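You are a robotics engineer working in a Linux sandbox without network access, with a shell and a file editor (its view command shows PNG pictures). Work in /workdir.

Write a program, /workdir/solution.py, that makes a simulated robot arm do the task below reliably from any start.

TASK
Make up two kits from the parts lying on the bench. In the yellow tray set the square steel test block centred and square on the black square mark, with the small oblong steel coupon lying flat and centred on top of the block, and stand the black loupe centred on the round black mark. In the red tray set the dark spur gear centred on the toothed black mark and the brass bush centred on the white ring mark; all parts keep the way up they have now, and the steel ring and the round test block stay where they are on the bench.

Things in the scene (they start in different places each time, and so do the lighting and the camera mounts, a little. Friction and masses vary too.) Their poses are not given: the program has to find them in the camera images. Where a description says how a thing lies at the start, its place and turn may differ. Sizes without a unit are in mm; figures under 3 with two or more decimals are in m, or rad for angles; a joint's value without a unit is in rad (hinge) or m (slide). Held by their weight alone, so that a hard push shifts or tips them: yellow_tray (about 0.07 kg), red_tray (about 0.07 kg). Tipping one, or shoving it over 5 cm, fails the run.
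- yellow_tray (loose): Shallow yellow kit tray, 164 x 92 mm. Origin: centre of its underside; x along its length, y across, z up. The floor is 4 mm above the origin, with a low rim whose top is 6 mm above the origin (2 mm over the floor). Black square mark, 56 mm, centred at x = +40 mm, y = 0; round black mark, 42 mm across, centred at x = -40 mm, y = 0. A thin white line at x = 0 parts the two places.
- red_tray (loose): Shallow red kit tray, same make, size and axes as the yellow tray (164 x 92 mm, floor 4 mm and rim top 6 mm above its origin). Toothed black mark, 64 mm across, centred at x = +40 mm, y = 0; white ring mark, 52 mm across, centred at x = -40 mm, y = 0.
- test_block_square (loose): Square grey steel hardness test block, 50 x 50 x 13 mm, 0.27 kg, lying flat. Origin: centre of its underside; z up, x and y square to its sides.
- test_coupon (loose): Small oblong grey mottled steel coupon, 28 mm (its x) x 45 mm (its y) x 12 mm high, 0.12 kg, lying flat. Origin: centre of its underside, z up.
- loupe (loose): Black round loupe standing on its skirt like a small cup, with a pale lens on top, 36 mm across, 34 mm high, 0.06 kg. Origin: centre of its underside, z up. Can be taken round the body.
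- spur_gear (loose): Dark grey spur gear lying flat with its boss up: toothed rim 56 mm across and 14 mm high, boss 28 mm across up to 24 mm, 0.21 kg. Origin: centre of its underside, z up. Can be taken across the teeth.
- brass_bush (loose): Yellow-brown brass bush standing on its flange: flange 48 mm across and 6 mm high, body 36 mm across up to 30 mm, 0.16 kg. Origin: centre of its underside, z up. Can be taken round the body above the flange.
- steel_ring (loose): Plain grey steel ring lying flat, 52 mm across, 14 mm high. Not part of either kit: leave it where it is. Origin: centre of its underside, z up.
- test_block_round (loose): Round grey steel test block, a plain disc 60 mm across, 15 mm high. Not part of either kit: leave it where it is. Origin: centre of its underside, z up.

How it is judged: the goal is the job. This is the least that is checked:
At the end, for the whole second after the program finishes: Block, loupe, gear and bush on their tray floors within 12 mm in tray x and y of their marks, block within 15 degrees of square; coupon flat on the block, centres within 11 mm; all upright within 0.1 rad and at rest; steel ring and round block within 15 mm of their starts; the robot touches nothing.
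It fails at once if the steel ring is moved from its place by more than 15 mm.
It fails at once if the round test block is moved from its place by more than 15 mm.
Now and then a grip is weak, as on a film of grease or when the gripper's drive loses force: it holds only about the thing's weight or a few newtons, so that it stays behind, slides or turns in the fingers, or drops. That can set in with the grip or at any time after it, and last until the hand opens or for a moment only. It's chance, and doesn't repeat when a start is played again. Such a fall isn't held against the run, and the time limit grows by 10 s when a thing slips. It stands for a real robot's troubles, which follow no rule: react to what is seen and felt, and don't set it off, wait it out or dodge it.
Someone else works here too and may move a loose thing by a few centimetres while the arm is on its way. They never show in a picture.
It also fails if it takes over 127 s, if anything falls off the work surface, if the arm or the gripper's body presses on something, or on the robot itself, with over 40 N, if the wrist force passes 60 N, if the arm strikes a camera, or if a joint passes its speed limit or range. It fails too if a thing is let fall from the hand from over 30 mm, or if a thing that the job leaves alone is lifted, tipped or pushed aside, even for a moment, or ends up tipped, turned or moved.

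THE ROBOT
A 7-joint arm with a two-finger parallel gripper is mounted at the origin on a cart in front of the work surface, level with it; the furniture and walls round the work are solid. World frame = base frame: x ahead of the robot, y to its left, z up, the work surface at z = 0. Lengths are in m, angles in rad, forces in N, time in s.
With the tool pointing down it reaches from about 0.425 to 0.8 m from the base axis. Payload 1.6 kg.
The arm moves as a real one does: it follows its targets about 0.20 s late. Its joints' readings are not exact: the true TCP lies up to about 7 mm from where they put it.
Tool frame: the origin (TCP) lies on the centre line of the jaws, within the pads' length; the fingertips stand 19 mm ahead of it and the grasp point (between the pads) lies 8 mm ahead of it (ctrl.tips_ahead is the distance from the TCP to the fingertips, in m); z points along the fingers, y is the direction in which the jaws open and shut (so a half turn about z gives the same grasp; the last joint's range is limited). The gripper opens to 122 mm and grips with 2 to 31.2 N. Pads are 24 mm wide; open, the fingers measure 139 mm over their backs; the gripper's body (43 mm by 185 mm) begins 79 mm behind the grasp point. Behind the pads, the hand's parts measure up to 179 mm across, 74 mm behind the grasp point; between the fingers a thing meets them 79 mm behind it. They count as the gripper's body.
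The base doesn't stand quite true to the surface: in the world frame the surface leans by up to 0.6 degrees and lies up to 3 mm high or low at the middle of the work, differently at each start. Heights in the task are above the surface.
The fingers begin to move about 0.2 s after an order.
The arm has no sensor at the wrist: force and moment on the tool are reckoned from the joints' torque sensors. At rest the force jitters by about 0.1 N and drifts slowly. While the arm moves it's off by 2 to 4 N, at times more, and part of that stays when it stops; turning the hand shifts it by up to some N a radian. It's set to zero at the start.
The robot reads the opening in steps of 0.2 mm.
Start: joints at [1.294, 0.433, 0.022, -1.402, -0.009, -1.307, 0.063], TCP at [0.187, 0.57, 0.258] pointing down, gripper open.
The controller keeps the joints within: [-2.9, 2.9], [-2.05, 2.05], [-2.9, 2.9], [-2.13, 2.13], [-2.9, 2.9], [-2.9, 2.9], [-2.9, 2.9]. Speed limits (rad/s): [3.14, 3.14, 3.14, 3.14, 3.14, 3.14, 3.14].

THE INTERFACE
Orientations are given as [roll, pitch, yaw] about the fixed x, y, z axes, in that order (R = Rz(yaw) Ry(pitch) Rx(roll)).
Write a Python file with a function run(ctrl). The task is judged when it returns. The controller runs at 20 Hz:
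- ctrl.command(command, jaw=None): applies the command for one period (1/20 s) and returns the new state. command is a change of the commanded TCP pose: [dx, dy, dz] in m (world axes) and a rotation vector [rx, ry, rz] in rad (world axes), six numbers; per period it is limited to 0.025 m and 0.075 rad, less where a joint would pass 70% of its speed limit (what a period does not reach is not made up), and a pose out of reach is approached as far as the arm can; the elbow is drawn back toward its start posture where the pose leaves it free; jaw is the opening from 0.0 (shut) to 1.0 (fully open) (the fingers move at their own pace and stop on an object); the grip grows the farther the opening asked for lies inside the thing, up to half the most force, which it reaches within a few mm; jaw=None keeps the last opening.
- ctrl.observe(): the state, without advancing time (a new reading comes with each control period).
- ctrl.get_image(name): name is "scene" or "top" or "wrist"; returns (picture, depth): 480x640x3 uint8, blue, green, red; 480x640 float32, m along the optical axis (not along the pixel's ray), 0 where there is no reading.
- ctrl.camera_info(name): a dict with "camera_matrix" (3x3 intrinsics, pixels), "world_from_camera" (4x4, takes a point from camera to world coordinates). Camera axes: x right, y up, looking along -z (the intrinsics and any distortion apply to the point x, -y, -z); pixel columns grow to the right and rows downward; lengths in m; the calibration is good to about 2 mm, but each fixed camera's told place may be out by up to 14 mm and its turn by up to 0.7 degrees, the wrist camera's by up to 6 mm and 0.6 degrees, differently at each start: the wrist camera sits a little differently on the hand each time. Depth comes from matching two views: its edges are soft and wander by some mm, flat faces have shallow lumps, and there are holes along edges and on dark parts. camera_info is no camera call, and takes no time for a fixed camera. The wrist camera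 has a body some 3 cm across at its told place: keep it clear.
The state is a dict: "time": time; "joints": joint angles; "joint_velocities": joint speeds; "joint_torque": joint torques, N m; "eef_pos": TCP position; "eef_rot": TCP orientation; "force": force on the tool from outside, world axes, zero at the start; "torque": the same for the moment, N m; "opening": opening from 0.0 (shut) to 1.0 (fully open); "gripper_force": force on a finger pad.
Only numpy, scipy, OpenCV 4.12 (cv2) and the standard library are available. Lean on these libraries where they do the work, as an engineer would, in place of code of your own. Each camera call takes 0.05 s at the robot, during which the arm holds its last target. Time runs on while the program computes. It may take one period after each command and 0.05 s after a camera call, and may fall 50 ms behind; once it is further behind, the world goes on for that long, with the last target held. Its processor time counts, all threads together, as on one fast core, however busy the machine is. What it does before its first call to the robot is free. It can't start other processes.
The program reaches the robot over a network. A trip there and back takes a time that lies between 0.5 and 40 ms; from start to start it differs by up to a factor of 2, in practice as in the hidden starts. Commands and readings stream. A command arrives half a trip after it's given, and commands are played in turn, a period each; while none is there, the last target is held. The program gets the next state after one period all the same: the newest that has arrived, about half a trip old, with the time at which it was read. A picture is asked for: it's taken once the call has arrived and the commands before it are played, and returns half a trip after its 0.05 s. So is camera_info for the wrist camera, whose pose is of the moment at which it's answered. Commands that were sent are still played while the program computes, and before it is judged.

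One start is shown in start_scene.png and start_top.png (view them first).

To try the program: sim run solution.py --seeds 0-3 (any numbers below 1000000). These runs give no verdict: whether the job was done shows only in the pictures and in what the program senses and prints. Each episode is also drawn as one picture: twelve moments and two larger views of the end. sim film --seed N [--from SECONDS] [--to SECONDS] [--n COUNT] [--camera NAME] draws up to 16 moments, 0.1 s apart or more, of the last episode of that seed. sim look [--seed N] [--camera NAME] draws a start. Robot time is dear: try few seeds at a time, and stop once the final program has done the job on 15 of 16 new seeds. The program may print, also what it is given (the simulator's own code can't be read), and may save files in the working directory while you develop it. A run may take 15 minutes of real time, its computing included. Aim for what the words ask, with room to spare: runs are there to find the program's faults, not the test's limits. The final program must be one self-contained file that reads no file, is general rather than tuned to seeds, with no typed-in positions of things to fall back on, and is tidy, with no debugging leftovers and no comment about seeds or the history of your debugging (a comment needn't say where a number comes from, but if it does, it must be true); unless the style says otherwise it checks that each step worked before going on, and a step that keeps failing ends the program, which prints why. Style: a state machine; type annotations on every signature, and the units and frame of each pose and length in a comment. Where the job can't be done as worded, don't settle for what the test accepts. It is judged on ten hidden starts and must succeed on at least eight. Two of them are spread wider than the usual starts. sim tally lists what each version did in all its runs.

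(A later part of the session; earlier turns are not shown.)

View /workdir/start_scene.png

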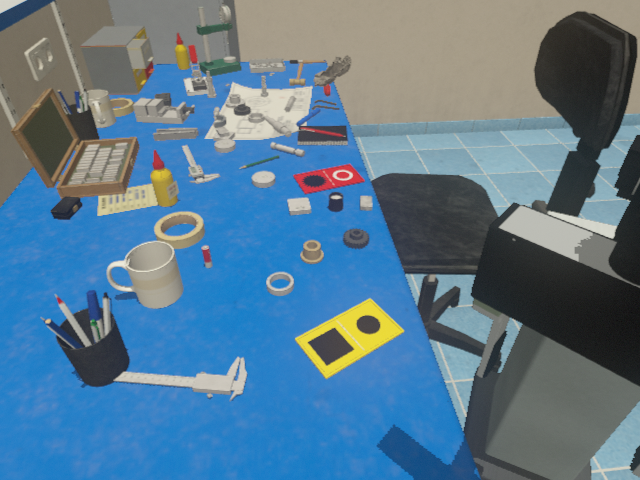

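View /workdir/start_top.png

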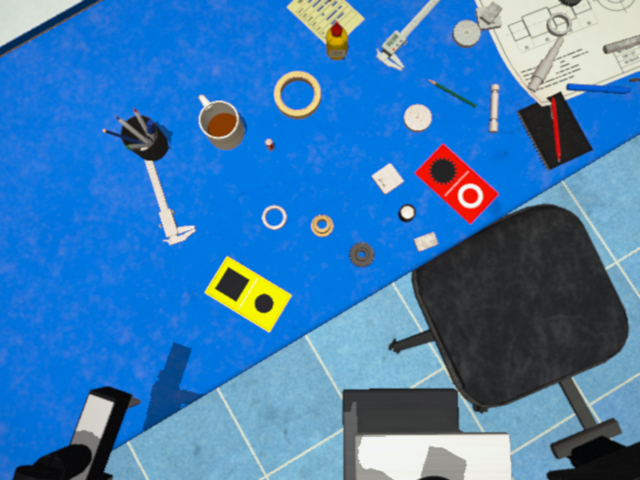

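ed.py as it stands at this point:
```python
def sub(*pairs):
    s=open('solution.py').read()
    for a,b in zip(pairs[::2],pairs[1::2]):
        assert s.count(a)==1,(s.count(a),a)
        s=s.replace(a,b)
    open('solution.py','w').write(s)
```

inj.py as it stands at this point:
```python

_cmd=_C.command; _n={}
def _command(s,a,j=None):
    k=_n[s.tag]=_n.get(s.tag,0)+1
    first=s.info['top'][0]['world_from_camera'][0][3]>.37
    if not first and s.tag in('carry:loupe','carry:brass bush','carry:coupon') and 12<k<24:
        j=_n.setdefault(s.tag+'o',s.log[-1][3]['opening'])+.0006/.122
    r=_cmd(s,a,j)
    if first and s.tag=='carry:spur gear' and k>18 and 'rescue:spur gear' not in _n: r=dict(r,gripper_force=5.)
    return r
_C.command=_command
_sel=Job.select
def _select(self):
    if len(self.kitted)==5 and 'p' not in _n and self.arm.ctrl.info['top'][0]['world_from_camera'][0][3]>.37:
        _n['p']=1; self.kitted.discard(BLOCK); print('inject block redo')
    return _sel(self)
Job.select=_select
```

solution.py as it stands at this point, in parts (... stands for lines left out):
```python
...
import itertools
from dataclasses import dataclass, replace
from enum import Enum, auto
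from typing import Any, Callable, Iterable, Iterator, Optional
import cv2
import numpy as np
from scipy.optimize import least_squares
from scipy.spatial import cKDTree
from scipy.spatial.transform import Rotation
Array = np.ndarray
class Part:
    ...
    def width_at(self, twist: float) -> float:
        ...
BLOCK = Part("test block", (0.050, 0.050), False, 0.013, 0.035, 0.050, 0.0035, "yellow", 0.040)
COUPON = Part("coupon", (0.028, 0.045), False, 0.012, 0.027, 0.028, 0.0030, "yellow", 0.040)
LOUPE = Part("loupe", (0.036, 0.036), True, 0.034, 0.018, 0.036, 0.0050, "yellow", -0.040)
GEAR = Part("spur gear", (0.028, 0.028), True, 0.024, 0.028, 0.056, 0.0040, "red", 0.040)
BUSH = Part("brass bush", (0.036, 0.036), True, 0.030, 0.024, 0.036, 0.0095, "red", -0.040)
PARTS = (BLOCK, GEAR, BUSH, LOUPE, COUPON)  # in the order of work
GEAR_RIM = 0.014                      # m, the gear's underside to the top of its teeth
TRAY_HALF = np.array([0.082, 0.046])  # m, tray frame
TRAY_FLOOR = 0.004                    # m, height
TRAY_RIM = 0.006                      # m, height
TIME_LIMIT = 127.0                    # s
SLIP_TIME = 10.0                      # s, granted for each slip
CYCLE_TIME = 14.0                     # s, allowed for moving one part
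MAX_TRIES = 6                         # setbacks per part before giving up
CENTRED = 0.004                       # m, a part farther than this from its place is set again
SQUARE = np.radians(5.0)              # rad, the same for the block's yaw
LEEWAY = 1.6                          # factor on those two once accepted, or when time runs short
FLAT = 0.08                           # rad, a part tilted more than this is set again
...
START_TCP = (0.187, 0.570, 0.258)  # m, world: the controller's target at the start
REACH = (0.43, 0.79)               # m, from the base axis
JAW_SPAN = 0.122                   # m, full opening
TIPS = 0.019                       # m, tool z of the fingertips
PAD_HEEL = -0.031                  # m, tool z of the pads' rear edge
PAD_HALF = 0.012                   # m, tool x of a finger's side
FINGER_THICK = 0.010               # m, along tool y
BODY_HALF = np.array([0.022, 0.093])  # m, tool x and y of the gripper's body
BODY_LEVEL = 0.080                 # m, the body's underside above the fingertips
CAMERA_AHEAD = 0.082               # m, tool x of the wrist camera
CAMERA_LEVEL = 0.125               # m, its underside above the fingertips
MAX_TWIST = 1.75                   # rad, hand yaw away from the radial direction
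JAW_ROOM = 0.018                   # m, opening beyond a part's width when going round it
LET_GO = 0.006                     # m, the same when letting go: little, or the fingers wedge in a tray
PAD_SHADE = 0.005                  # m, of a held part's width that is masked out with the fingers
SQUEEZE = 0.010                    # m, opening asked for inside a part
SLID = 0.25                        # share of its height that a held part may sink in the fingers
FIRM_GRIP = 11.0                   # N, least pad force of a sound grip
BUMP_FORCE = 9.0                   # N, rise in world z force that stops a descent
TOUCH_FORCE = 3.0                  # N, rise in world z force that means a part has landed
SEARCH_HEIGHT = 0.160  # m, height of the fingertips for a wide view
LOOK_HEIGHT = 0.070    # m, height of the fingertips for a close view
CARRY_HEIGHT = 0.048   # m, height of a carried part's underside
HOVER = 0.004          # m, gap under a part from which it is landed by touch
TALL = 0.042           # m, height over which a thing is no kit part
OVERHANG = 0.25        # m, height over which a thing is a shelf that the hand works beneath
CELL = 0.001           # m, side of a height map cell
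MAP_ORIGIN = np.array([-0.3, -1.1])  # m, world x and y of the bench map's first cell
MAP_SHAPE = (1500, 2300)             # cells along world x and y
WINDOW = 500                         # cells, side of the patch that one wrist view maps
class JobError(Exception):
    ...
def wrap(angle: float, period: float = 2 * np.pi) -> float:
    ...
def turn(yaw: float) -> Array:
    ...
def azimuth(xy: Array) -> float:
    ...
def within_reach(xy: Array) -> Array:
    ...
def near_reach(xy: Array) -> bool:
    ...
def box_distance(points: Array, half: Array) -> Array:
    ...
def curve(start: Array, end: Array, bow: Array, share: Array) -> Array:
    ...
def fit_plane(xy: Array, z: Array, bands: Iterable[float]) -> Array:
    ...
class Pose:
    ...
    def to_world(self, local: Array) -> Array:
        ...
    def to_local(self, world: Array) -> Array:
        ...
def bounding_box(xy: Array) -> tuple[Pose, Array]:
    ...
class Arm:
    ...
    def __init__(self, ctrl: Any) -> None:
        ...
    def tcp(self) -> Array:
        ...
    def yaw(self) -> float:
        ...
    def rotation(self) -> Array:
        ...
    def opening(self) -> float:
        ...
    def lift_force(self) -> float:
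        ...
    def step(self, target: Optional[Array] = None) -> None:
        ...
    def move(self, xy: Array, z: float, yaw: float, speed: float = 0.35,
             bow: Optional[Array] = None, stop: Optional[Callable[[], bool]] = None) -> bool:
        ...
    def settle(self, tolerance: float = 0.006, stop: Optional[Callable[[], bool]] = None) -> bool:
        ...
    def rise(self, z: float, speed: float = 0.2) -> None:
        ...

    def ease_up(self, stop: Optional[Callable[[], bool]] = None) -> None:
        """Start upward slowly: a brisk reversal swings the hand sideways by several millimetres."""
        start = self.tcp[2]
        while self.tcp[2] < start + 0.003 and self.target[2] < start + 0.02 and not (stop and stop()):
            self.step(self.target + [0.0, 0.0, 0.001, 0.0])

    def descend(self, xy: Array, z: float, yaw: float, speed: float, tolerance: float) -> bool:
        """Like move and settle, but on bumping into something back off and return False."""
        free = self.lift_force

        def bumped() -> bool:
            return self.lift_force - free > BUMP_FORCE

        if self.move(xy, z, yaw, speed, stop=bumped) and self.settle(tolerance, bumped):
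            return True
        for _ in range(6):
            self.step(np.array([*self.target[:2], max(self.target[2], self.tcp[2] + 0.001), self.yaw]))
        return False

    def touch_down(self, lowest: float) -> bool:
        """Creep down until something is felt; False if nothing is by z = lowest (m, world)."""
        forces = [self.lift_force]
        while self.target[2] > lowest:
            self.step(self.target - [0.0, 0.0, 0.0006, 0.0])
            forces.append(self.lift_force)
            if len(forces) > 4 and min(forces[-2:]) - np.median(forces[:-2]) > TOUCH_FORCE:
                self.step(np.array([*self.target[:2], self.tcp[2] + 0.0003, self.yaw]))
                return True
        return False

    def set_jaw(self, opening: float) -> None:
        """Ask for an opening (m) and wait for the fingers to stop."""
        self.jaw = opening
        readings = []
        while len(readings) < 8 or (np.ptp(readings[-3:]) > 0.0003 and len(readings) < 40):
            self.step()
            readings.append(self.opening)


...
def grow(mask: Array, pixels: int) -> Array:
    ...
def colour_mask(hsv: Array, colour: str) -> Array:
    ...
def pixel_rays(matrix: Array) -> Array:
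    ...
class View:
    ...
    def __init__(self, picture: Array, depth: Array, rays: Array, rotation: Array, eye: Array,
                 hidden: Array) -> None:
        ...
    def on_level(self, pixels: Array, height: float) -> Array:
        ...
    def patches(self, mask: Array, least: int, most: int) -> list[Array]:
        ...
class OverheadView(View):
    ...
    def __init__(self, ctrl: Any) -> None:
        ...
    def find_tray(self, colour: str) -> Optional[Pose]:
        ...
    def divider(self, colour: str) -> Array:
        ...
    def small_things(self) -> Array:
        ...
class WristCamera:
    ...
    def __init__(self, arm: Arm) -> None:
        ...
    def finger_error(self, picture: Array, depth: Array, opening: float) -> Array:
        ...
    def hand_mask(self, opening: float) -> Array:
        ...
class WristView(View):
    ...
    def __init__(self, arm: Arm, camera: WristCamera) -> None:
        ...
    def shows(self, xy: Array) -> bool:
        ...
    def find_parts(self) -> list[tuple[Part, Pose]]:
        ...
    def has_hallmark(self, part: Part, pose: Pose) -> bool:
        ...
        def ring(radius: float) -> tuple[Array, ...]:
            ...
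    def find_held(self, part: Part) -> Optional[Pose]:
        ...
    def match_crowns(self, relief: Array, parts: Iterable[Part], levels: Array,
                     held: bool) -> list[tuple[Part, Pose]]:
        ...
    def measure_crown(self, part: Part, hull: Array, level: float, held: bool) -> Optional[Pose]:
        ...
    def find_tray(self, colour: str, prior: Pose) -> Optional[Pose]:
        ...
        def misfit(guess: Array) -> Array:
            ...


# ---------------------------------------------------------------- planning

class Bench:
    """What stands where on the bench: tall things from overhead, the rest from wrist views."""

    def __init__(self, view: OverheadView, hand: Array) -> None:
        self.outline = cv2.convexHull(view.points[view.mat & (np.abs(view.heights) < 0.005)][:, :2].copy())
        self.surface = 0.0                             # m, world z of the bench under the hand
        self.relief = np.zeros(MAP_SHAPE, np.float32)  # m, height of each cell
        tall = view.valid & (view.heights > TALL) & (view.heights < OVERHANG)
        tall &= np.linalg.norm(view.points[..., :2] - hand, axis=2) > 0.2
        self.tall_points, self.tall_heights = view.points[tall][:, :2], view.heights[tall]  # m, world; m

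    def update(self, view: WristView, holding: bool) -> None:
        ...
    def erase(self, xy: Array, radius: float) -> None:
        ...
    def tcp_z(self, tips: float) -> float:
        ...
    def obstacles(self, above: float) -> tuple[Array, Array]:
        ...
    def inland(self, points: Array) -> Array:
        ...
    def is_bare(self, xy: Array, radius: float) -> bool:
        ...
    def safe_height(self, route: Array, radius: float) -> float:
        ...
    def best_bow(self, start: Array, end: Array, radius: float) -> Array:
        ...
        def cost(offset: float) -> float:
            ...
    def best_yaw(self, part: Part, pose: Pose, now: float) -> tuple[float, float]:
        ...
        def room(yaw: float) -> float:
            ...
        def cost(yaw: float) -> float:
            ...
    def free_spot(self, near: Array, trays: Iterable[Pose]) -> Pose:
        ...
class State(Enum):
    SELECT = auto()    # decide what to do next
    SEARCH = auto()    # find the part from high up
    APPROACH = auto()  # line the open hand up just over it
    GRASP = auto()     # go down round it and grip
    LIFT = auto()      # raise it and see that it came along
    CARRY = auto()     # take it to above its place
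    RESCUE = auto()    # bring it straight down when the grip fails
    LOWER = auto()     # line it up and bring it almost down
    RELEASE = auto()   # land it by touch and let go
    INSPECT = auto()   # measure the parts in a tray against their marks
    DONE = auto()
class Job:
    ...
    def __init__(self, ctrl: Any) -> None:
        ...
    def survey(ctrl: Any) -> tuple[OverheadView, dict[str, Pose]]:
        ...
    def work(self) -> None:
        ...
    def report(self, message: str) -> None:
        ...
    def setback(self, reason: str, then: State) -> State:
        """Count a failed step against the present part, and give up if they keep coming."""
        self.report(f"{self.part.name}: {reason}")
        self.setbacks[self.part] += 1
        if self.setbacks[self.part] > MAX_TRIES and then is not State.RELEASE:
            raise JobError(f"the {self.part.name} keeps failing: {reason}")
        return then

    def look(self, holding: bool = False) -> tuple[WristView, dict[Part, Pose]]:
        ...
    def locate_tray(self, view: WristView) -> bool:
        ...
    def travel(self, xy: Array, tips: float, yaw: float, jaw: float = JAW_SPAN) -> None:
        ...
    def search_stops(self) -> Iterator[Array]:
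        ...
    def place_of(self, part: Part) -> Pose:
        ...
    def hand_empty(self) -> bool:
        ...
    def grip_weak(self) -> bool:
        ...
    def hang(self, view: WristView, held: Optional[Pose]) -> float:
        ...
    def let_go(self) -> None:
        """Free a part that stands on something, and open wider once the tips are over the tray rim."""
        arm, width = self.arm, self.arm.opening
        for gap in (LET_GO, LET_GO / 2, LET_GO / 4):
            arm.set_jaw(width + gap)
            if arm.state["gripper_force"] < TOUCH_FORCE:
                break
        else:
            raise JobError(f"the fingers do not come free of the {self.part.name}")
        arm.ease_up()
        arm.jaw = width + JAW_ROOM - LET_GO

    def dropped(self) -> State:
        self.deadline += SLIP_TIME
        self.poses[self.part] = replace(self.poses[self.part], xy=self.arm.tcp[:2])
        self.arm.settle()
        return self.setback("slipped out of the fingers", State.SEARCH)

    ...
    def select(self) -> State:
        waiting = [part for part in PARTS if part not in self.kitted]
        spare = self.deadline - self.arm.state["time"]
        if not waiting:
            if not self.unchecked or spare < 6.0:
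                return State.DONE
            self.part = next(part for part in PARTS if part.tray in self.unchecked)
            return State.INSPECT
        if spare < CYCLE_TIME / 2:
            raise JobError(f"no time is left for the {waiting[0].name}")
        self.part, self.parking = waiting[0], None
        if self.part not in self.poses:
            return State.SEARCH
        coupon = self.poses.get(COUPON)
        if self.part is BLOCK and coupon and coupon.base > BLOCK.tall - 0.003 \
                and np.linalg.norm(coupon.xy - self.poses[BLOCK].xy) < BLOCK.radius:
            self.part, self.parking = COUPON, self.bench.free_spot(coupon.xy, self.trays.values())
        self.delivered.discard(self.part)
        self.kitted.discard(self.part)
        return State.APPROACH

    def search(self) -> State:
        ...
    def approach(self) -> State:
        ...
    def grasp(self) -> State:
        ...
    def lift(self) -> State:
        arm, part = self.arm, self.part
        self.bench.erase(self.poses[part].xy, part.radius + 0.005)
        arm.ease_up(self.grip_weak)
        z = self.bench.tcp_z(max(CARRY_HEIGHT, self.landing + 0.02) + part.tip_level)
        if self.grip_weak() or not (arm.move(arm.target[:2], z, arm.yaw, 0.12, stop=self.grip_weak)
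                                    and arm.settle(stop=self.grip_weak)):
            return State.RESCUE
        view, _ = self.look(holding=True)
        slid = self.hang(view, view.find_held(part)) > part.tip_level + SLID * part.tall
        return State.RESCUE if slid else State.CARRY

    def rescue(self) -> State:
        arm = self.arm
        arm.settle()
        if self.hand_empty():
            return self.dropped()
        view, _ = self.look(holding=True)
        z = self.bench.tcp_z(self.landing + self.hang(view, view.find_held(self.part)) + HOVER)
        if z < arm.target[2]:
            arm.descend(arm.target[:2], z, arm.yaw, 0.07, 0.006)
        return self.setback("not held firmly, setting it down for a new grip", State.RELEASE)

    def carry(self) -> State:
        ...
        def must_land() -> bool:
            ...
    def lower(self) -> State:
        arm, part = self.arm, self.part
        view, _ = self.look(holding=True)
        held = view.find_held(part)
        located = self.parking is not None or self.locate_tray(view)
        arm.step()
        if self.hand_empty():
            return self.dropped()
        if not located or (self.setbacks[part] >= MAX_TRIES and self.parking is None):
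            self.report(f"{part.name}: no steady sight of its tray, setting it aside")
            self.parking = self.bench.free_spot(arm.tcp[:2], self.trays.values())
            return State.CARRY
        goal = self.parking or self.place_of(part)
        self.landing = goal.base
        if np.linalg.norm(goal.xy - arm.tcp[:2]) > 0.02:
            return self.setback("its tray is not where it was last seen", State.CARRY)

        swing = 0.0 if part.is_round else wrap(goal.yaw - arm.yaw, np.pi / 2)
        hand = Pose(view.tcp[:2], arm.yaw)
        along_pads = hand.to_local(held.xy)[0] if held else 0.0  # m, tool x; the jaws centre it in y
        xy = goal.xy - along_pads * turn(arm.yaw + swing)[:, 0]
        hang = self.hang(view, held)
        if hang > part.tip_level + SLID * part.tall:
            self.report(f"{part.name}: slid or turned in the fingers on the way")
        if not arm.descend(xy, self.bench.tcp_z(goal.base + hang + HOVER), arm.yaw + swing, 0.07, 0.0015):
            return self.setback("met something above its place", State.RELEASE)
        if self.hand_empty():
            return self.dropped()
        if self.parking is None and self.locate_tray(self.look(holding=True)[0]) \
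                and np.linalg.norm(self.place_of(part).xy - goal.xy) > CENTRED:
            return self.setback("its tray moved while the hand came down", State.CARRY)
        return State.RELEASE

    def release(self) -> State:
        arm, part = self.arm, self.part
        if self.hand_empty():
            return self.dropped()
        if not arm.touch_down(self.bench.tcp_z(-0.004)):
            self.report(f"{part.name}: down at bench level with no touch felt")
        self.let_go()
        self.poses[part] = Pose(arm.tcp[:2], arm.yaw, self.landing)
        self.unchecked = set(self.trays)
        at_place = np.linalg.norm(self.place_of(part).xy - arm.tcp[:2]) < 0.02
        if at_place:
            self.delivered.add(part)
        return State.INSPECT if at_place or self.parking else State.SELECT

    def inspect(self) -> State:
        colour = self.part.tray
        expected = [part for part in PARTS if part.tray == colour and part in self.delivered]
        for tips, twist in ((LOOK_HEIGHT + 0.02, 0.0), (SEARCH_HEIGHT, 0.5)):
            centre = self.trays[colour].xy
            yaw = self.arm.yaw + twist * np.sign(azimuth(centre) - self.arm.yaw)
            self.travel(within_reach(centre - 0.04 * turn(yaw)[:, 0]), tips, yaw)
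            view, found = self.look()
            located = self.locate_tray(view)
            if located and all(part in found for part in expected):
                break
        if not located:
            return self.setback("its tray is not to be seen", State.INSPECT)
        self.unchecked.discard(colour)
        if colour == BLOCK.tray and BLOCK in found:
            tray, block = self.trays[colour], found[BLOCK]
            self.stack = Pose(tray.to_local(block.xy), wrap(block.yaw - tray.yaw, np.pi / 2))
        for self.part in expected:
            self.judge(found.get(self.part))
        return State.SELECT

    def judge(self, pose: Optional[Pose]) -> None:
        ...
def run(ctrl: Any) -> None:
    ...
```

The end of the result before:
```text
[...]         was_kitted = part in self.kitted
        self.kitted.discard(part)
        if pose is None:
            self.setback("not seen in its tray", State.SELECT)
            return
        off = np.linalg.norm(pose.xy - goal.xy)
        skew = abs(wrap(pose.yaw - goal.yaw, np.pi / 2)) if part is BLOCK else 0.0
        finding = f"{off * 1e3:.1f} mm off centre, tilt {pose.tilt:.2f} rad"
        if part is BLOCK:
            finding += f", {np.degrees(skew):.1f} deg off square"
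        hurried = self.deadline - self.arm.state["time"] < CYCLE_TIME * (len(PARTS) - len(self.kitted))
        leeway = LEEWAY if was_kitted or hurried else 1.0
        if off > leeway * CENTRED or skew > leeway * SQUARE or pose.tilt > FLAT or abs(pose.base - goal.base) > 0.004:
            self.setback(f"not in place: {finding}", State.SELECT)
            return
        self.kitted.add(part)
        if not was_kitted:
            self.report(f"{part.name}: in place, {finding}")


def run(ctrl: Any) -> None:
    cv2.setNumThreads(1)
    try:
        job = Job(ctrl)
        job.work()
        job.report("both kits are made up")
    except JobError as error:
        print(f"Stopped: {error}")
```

```bash
cd /workdir; python3 - <<'E'
from ed import sub
sub('''speed: float, tolerance: float) -> bool:
        """Like move and settle, but on bumping into something back off and return False."""''','''speed: float, tolerance: float,
                stop: Optional[Callable[[], bool]] = None) -> bool:
        """Like move and settle, but on a bump or on `stop` back off and return False."""''',
'return self.lift_force - free > BUMP_FORCE','return self.lift_force - free > BUMP_FORCE or bool(stop and stop())',
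'''        if not arm.descend(xy, self.bench.tcp_z(goal.base + hang + HOVER), arm.yaw + swing, 0.07, 0.0015):
            return self.setback("met something above its place", State.RELEASE)
        if self.hand_empty():
            return self.dropped()
''','''        z = self.bench.tcp_z(goal.base + hang + HOVER)
        arrived = arm.descend(xy, z, arm.yaw + swing, 0.07, 0.0015, self.hand_empty)
        if self.hand_empty():
            return self.dropped()
        if not arrived:
            return self.setback("met something above its place", State.RELEASE)
''',
'''arm.yaw, 0.07, 0.006)
''','''arm.yaw, 0.07, 0.006, self.hand_empty)
        if self.hand_empty():
            return self.dropped()
''',
'''and give up if they keep coming."""''','''and give up, empty-handed, if they keep coming."""''',
'and then is not State.RELEASE:','and then not in (State.CARRY, State.RELEASE):',
'''        if self.part not in self.poses:
            return State.SEARCH
''','''        if self.setbacks[self.part] > MAX_TRIES:
            raise JobError(f"the {self.part.name} keeps having to be set down short of its place")
        if self.part not in self.poses:
            return State.SEARCH
''',
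'''        for self.part in expected:
            self.judge(found.get(self.part))''','''        for part in expected:
            self.part = part
            self.judge(found.get(part))''',
'''    def __init__(self, view: OverheadView, hand: Array) -> None:
''','''    def __init__(self, view: OverheadView, hand: Array) -> None:
        """Start from the overhead view, leaving out the robot's hand at `hand` (m, world)."""
''',
'''        self.outline = cv2.convexHull(view.points[view.mat & (np.abs(view.heights) < 0.005)][:, :2].copy())
''','''        mat = view.points[view.mat & (np.abs(view.heights) < 0.005)]
        self.outline = cv2.convexHull(mat[:, :2].copy())  # m, world
''')
E
sim run solution.py --seeds 100-107
```

```text
seed 100: ran (31.52 s, 0.16 s of it while the program computed)
  peaks (forces smoothed over 0.04 s; joint_speed as a share of its limit): {'wrist_N': 10.01, 'joint_speed': 0.27}
  printed:
      10.8 s  test block: its tray is not where it was last seen
      16.6 s  test block: in place, 1.6 mm off centre, tilt 0.00 rad, 1.7 deg off square
      22.5 s  spur gear: slipped out of the fingers
      28.0 s  spur gear: not held firmly, setting it down for a new grip
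      28.8 s  spur gear: down at bench level with no touch felt
    Stopped: the fingers do not come free of the spur gear
seed 101: ran (70.35 s, 0.38 s of it while the program computed)
  peaks (forces smoothed over 0.04 s; joint_speed as a share of its limit): {'wrist_N': 8.78, 'joint_speed': 0.32}
  printed:
      15.6 s  test block: in place, 2.2 mm off centre, tilt 0.00 rad, 0.7 deg off square
      28.3 s  spur gear: in place, 1.0 mm off centre, tilt 0.01 rad
      39.9 s  brass bush: in place, 1.8 mm off centre, tilt 0.00 rad
      54.1 s  loupe: in place, 1.2 mm off centre, tilt 0.04 rad
      66.5 s  coupon: in place, 0.7 mm off centre, tilt 0.00 rad
      69.0 s  both kits are made up
seed 102: ran (75.58 s, 1.02 s of it while the program computed)
  peaks (forces smoothed over 0.04 s; joint_speed as a share of its limit): {'wrist_N': 6.96, 'joint_speed': 0.33}; upsets: ['test_block_square was moved 26 mm at 2.1 s']
  printed:
      15.8 s  test block: in place, 1.5 mm off centre, tilt 0.00 rad, 0.7 deg off square
      31.7 s  spur gear: in place, 1.2 mm off centre, tilt 0.01 rad
      43.7 s  brass bush: in place, 1.8 mm off centre, tilt 0.01 rad
      59.7 s  loupe: in place, 0.3 mm off centre, tilt 0.01 rad
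      71.5 s  coupon: in place, 1.3 mm off centre, tilt 0.01 rad
      74.2 s  both kits are made up
seed 103: ran (26.8 s, 0.12 s of it while the program computed)
  peaks (forces smoothed over 0.04 s; joint_speed as a share of its limit): {'wrist_N': 11.01, 'joint_speed': 0.2}; upsets: ['test_block_square was moved 18 mm at 2.1 s']
  printed:
      18.6 s  test block: in place, 2.8 mm off centre, tilt 0.00 rad, 1.0 deg off square
      23.1 s  spur gear: not held firmly, setting it down for a new grip
      24.1 s  spur gear: down at bench level with no touch felt
    Stopped: the fingers do not come free of the spur gear
seed 104: ran (72.98 s, 0.57 s of it while the program computed)
  peaks (forces smoothed over 0.04 s; joint_speed as a share of its limit): {'wrist_N': 9.36, 'joint_speed': 0.39}
  printed:
      15.2 s  test block: in place, 1.3 mm off centre, tilt 0.00 rad, 0.4 deg off square
      28.9 s  spur gear: in place, 2.3 mm off centre, tilt 0.01 rad
      42.7 s  brass bush: in place, 0.7 mm off centre, tilt 0.00 rad
      57.1 s  loupe: in place, 0.7 mm off centre, tilt 0.02 rad
      69.1 s  coupon: in place, 0.2 mm off centre, tilt 0.00 rad
      71.7 s  both kits are made up
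seed 105: ran (81.73 s, 0.59 s of it while the program computed)
  peaks (forces smoothed over 0.04 s; joint_speed as a share of its limit): {'wrist_N': 10.1, 'joint_speed': 0.24}; upsets: ['test_block_square was moved 29 mm at 2.5 s']
  printed:
       8.3 s  test block: slipped out of the fingers
      17.5 s  test block: its tray is not where it was last seen
      23.0 s  test block: in place, 0.4 mm off centre, tilt 0.00 rad, 0.1 deg off square
      36.8 s  spur gear: in place, 0.3 mm off centre, tilt 0.01 rad
      50.0 s  brass bush: in place, 0.4 mm off centre, tilt 0.00 rad
      64.8 s  loupe: in place, 0.4 mm off centre, tilt 0.01 rad
      77.6 s  coupon: in place, 0.7 mm off centre, tilt 0.01 rad
      80.4 s  both kits are made up
seed 106: ran (73.79 s, 0.93 s of it while the program computed)
  peaks (forces smoothed over 0.04 s; joint_speed as a share of its limit): {'wrist_N': 9.56, 'joint_speed': 0.24}
  printed:
      15.2 s  test block: in place, 2.4 mm off centre, tilt 0.00 rad, 0.1 deg off square
      28.4 s  spur gear: in place, 0.4 mm off centre, tilt 0.01 rad
      42.8 s  brass bush: in place, 0.3 mm off centre, tilt 0.00 rad
      56.8 s  loupe: in place, 1.2 mm off centre, tilt 0.01 rad
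      69.8 s  coupon: in place, 0.8 mm off centre, tilt 0.00 rad
      72.5 s  both kits are made up
seed 107: ran (78.53 s, 0.53 s of it while the program computed)
  peaks (forces smoothed over 0.04 s; joint_speed as a share of its limit): {'wrist_N': 9.66, 'joint_speed': 0.33}
  printed:
      11.5 s  test block: its tray is not where it was last seen
      17.6 s  test block: in place, 1.6 mm off centre, tilt 0.00 rad, 0.8 deg off square
      28.6 s  spur gear: its tray is not where it was last seen
      35.3 s  spur gear: in place, 1.2 mm off centre, tilt 0.01 rad
      48.3 s  brass bush: in place, 0.7 mm off centre, tilt 0.01 rad
      61.3 s  loupe: in place, 0.4 mm off centre, tilt 0.01 rad
      74.5 s  coupon: in place, 1.5 mm off centre, tilt 0.00 rad
      77.2 s  both kits are made up
seed 100 drawn, picture: /workdir/pics/film_32_100.png
seed 101 drawn, picture: /workdir/pics/film_32_101.png
seed 102 drawn, picture: /workdir/pics/film_32_102.png
seed 103 drawn, picture: /workdir/pics/film_32_103.png
seed 104 drawn, picture: /workdir/pics/film_32_104.png
seed 105 drawn, picture: /workdir/pics/film_32_105.png
seed 106 drawn, picture: /workdir/pics/film_32_106.png
seed 107 drawn, picture: /workdir/pics/film_32_107.png
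8 run
```

```bash
cd /workdir; sim film --seed 103 --from 22 --to 26.5 --n 12 --camera wrist; cat > inj.py <<'E'

_cmd=_C.command; _n={}
def _command(s,a,j=None):
    k=_n[s.tag]=_n.get(s.tag,0)+1
    r=_cmd(s,a,j)
    if (s.tag,k) in (('lift:test block',3),('lift:spur gear',2)): r=dict(r,gripper_force=5.)
    if s.tag=='carry:spur gear': raise JobError('end of test')
    return r
_C.command=_command
E
cat solution.py tail.py inj.py > devinj.py; sim run devinj.py --seeds 103; cp $(ls -t pics/part_*_103.png | head -1) a.png
```

View /workdir/a.png

```text
picture: /workdir/pics/part_1_103.png
seed 103: ran (37.23 s, 0.26 s of it while the program computed)
  peaks (forces smoothed over 0.04 s; joint_speed as a share of its limit): {'wrist_N': 11.75, 'joint_speed': 0.2}; upsets: ['test_block_square was moved 18 mm at 2.1 s']
  printed:
       7.9 s  test block: not held firmly, setting it down for a new grip
      24.6 s  test block: in place, 2.4 mm off centre, tilt 0.00 rad, 0.3 deg off square
      28.9 s  spur gear: not held firmly, setting it down for a new grip
    Stopped: end of test
    data/r35778.pkl
seed 103 drawn, picture: /workdir/pics/film_33_103.png
1 run
```

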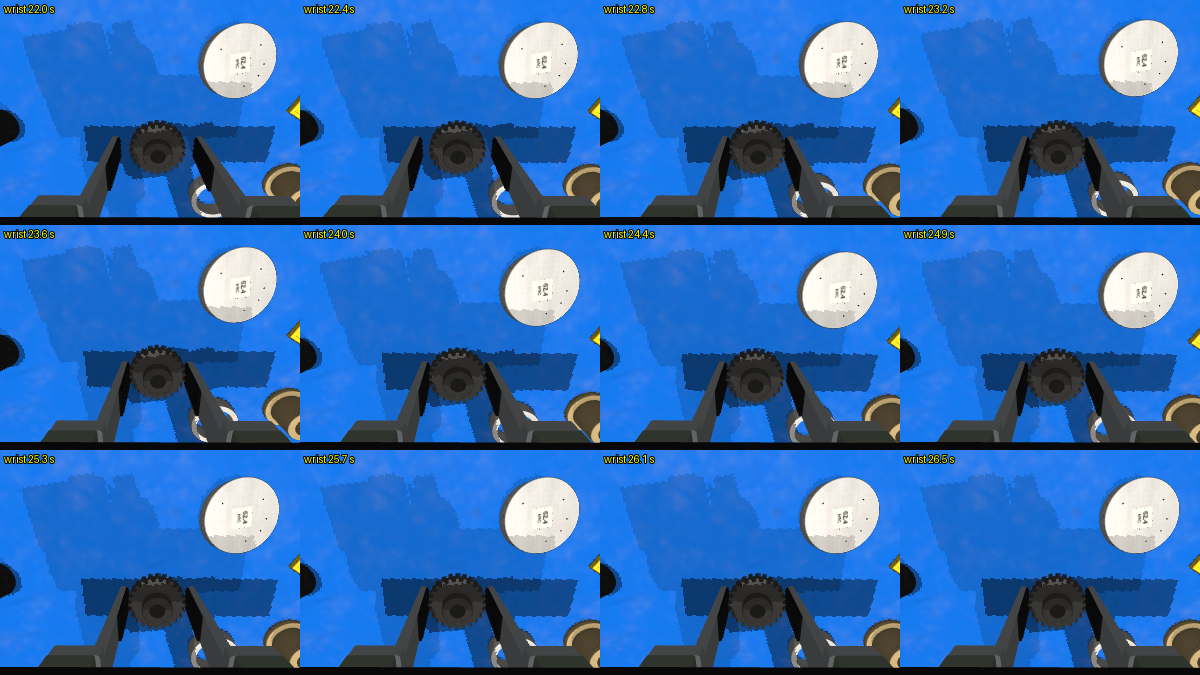

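```bash
cd /workdir; python3 - <<'E'
from ed import sub
s=open('solution.py').read()
def between(a,b): i=s.index(a); return s[i:s.index(b,i)]
sub(between('    def touch_down','    def set_jaw'),'''    def touch_down(self, lowest: float) -> None:
        """Creep down until contact is felt, the hand stalls or it reaches z = lowest (m, world)."""
        forces = [self.lift_force]
        while lowest < self.tcp[2] < self.target[2] + 0.014:
            self.step(self.target - [0.0, 0.0, 0.0006, 0.0])
            forces.append(self.lift_force)
            if len(forces) > 4 and min(forces[-2:]) - np.median(forces[:-2]) > TOUCH_FORCE:
                break
        self.step(np.array([*self.target[:2], self.tcp[2] + 0.0003, self.yaw]))

''',
'''        if not arm.touch_down(self.bench.tcp_z(-0.004)):
            self.report(f"{part.name}: down at bench level with no touch felt")
''','''        arm.touch_down(self.bench.tcp_z(0.001))
''',
between('        for gap in (LET_GO,','    def dropped'),'''
        def touching() -> bool:
            return arm.state["gripper_force"] > TOUCH_FORCE

        arm.set_jaw(width + LET_GO)
        if touching():
            arm.set_jaw(width + LET_GO / 2)
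        arm.ease_up()
        arm.jaw = width + 2 * LET_GO
        if touching() or arm.opening < width + LET_GO / 4:
            arm.set_jaw(arm.jaw)
            arm.ease_up()
            if touching():
                raise JobError(f"the fingers do not come free of the {self.part.name}")

''',
'''        arm.ease_up(self.grip_weak)
''','''        gripped_at = arm.target.copy()  # world: TCP (m), yaw (rad)
        arm.ease_up(self.grip_weak)
        if self.grip_weak() and not self.hand_empty() and arm.tcp[2] < gripped_at[2] + 0.001:
            arm.step(gripped_at)
            self.let_go()
            return self.setback("the grip weakened before it was lifted", State.APPROACH)
''')
E
cat > inj.py <<'E'

_cmd=_C.command; _n={}
def _command(s,a,j=None):
    k=_n[s.tag]=_n.get(s.tag,0)+1
    if (s.tag,k) in (('lift:test block',1),('lift:spur gear',9),('release:brass bush',1),('carry:loupe',22),('release:coupon',1)):
        _n['w']=(s.log[-1][3]['opening']+.00005/.122*(-1 if 'coupon' in s.tag or 'block' in s.tag else 7),j)
    if 'w' in _n:
        if j!=_n['w'][1] or s.log[-1][3]['gripper_force']<.1: del _n['w']
        else: j=_n['w'][0]
    return _cmd(s,a,j)
_C.command=_command
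E
cat solution.py tail.py inj.py > devinj.py; sim run devinj.py --seeds 103
```

```text
seed 103: ran (109.16 s, 0.31 s of it while the program computed)
  peaks (forces smoothed over 0.04 s; joint_speed as a share of its limit): {'wrist_N': 9.19, 'joint_speed': 0.31}; upsets: ['test_block_square was moved 18 mm at 2.1 s']
  printed:
       8.8 s  test block: the grip weakened before it was lifted
      23.5 s  test block: in place, 3.1 mm off centre, tilt 0.00 rad, 0.8 deg off square
      29.4 s  spur gear: not held firmly, setting it down for a new grip
      44.6 s  spur gear: in place, 0.6 mm off centre, tilt 0.01 rad
      50.4 s  brass bush: the grip weakened before it was lifted
      65.2 s  brass bush: in place, 1.0 mm off centre, tilt 0.00 rad
      74.3 s  loupe: not held firmly, setting it down for a new grip
      90.3 s  loupe: in place, 1.1 mm off centre, tilt 0.01 rad
     105.0 s  coupon: in place, 1.5 mm off centre, tilt 0.00 rad
     107.7 s  both kits are made up
    data/r35778.pkl
seed 103 drawn, picture: /workdir/pics/film_34_103.png
1 run
```

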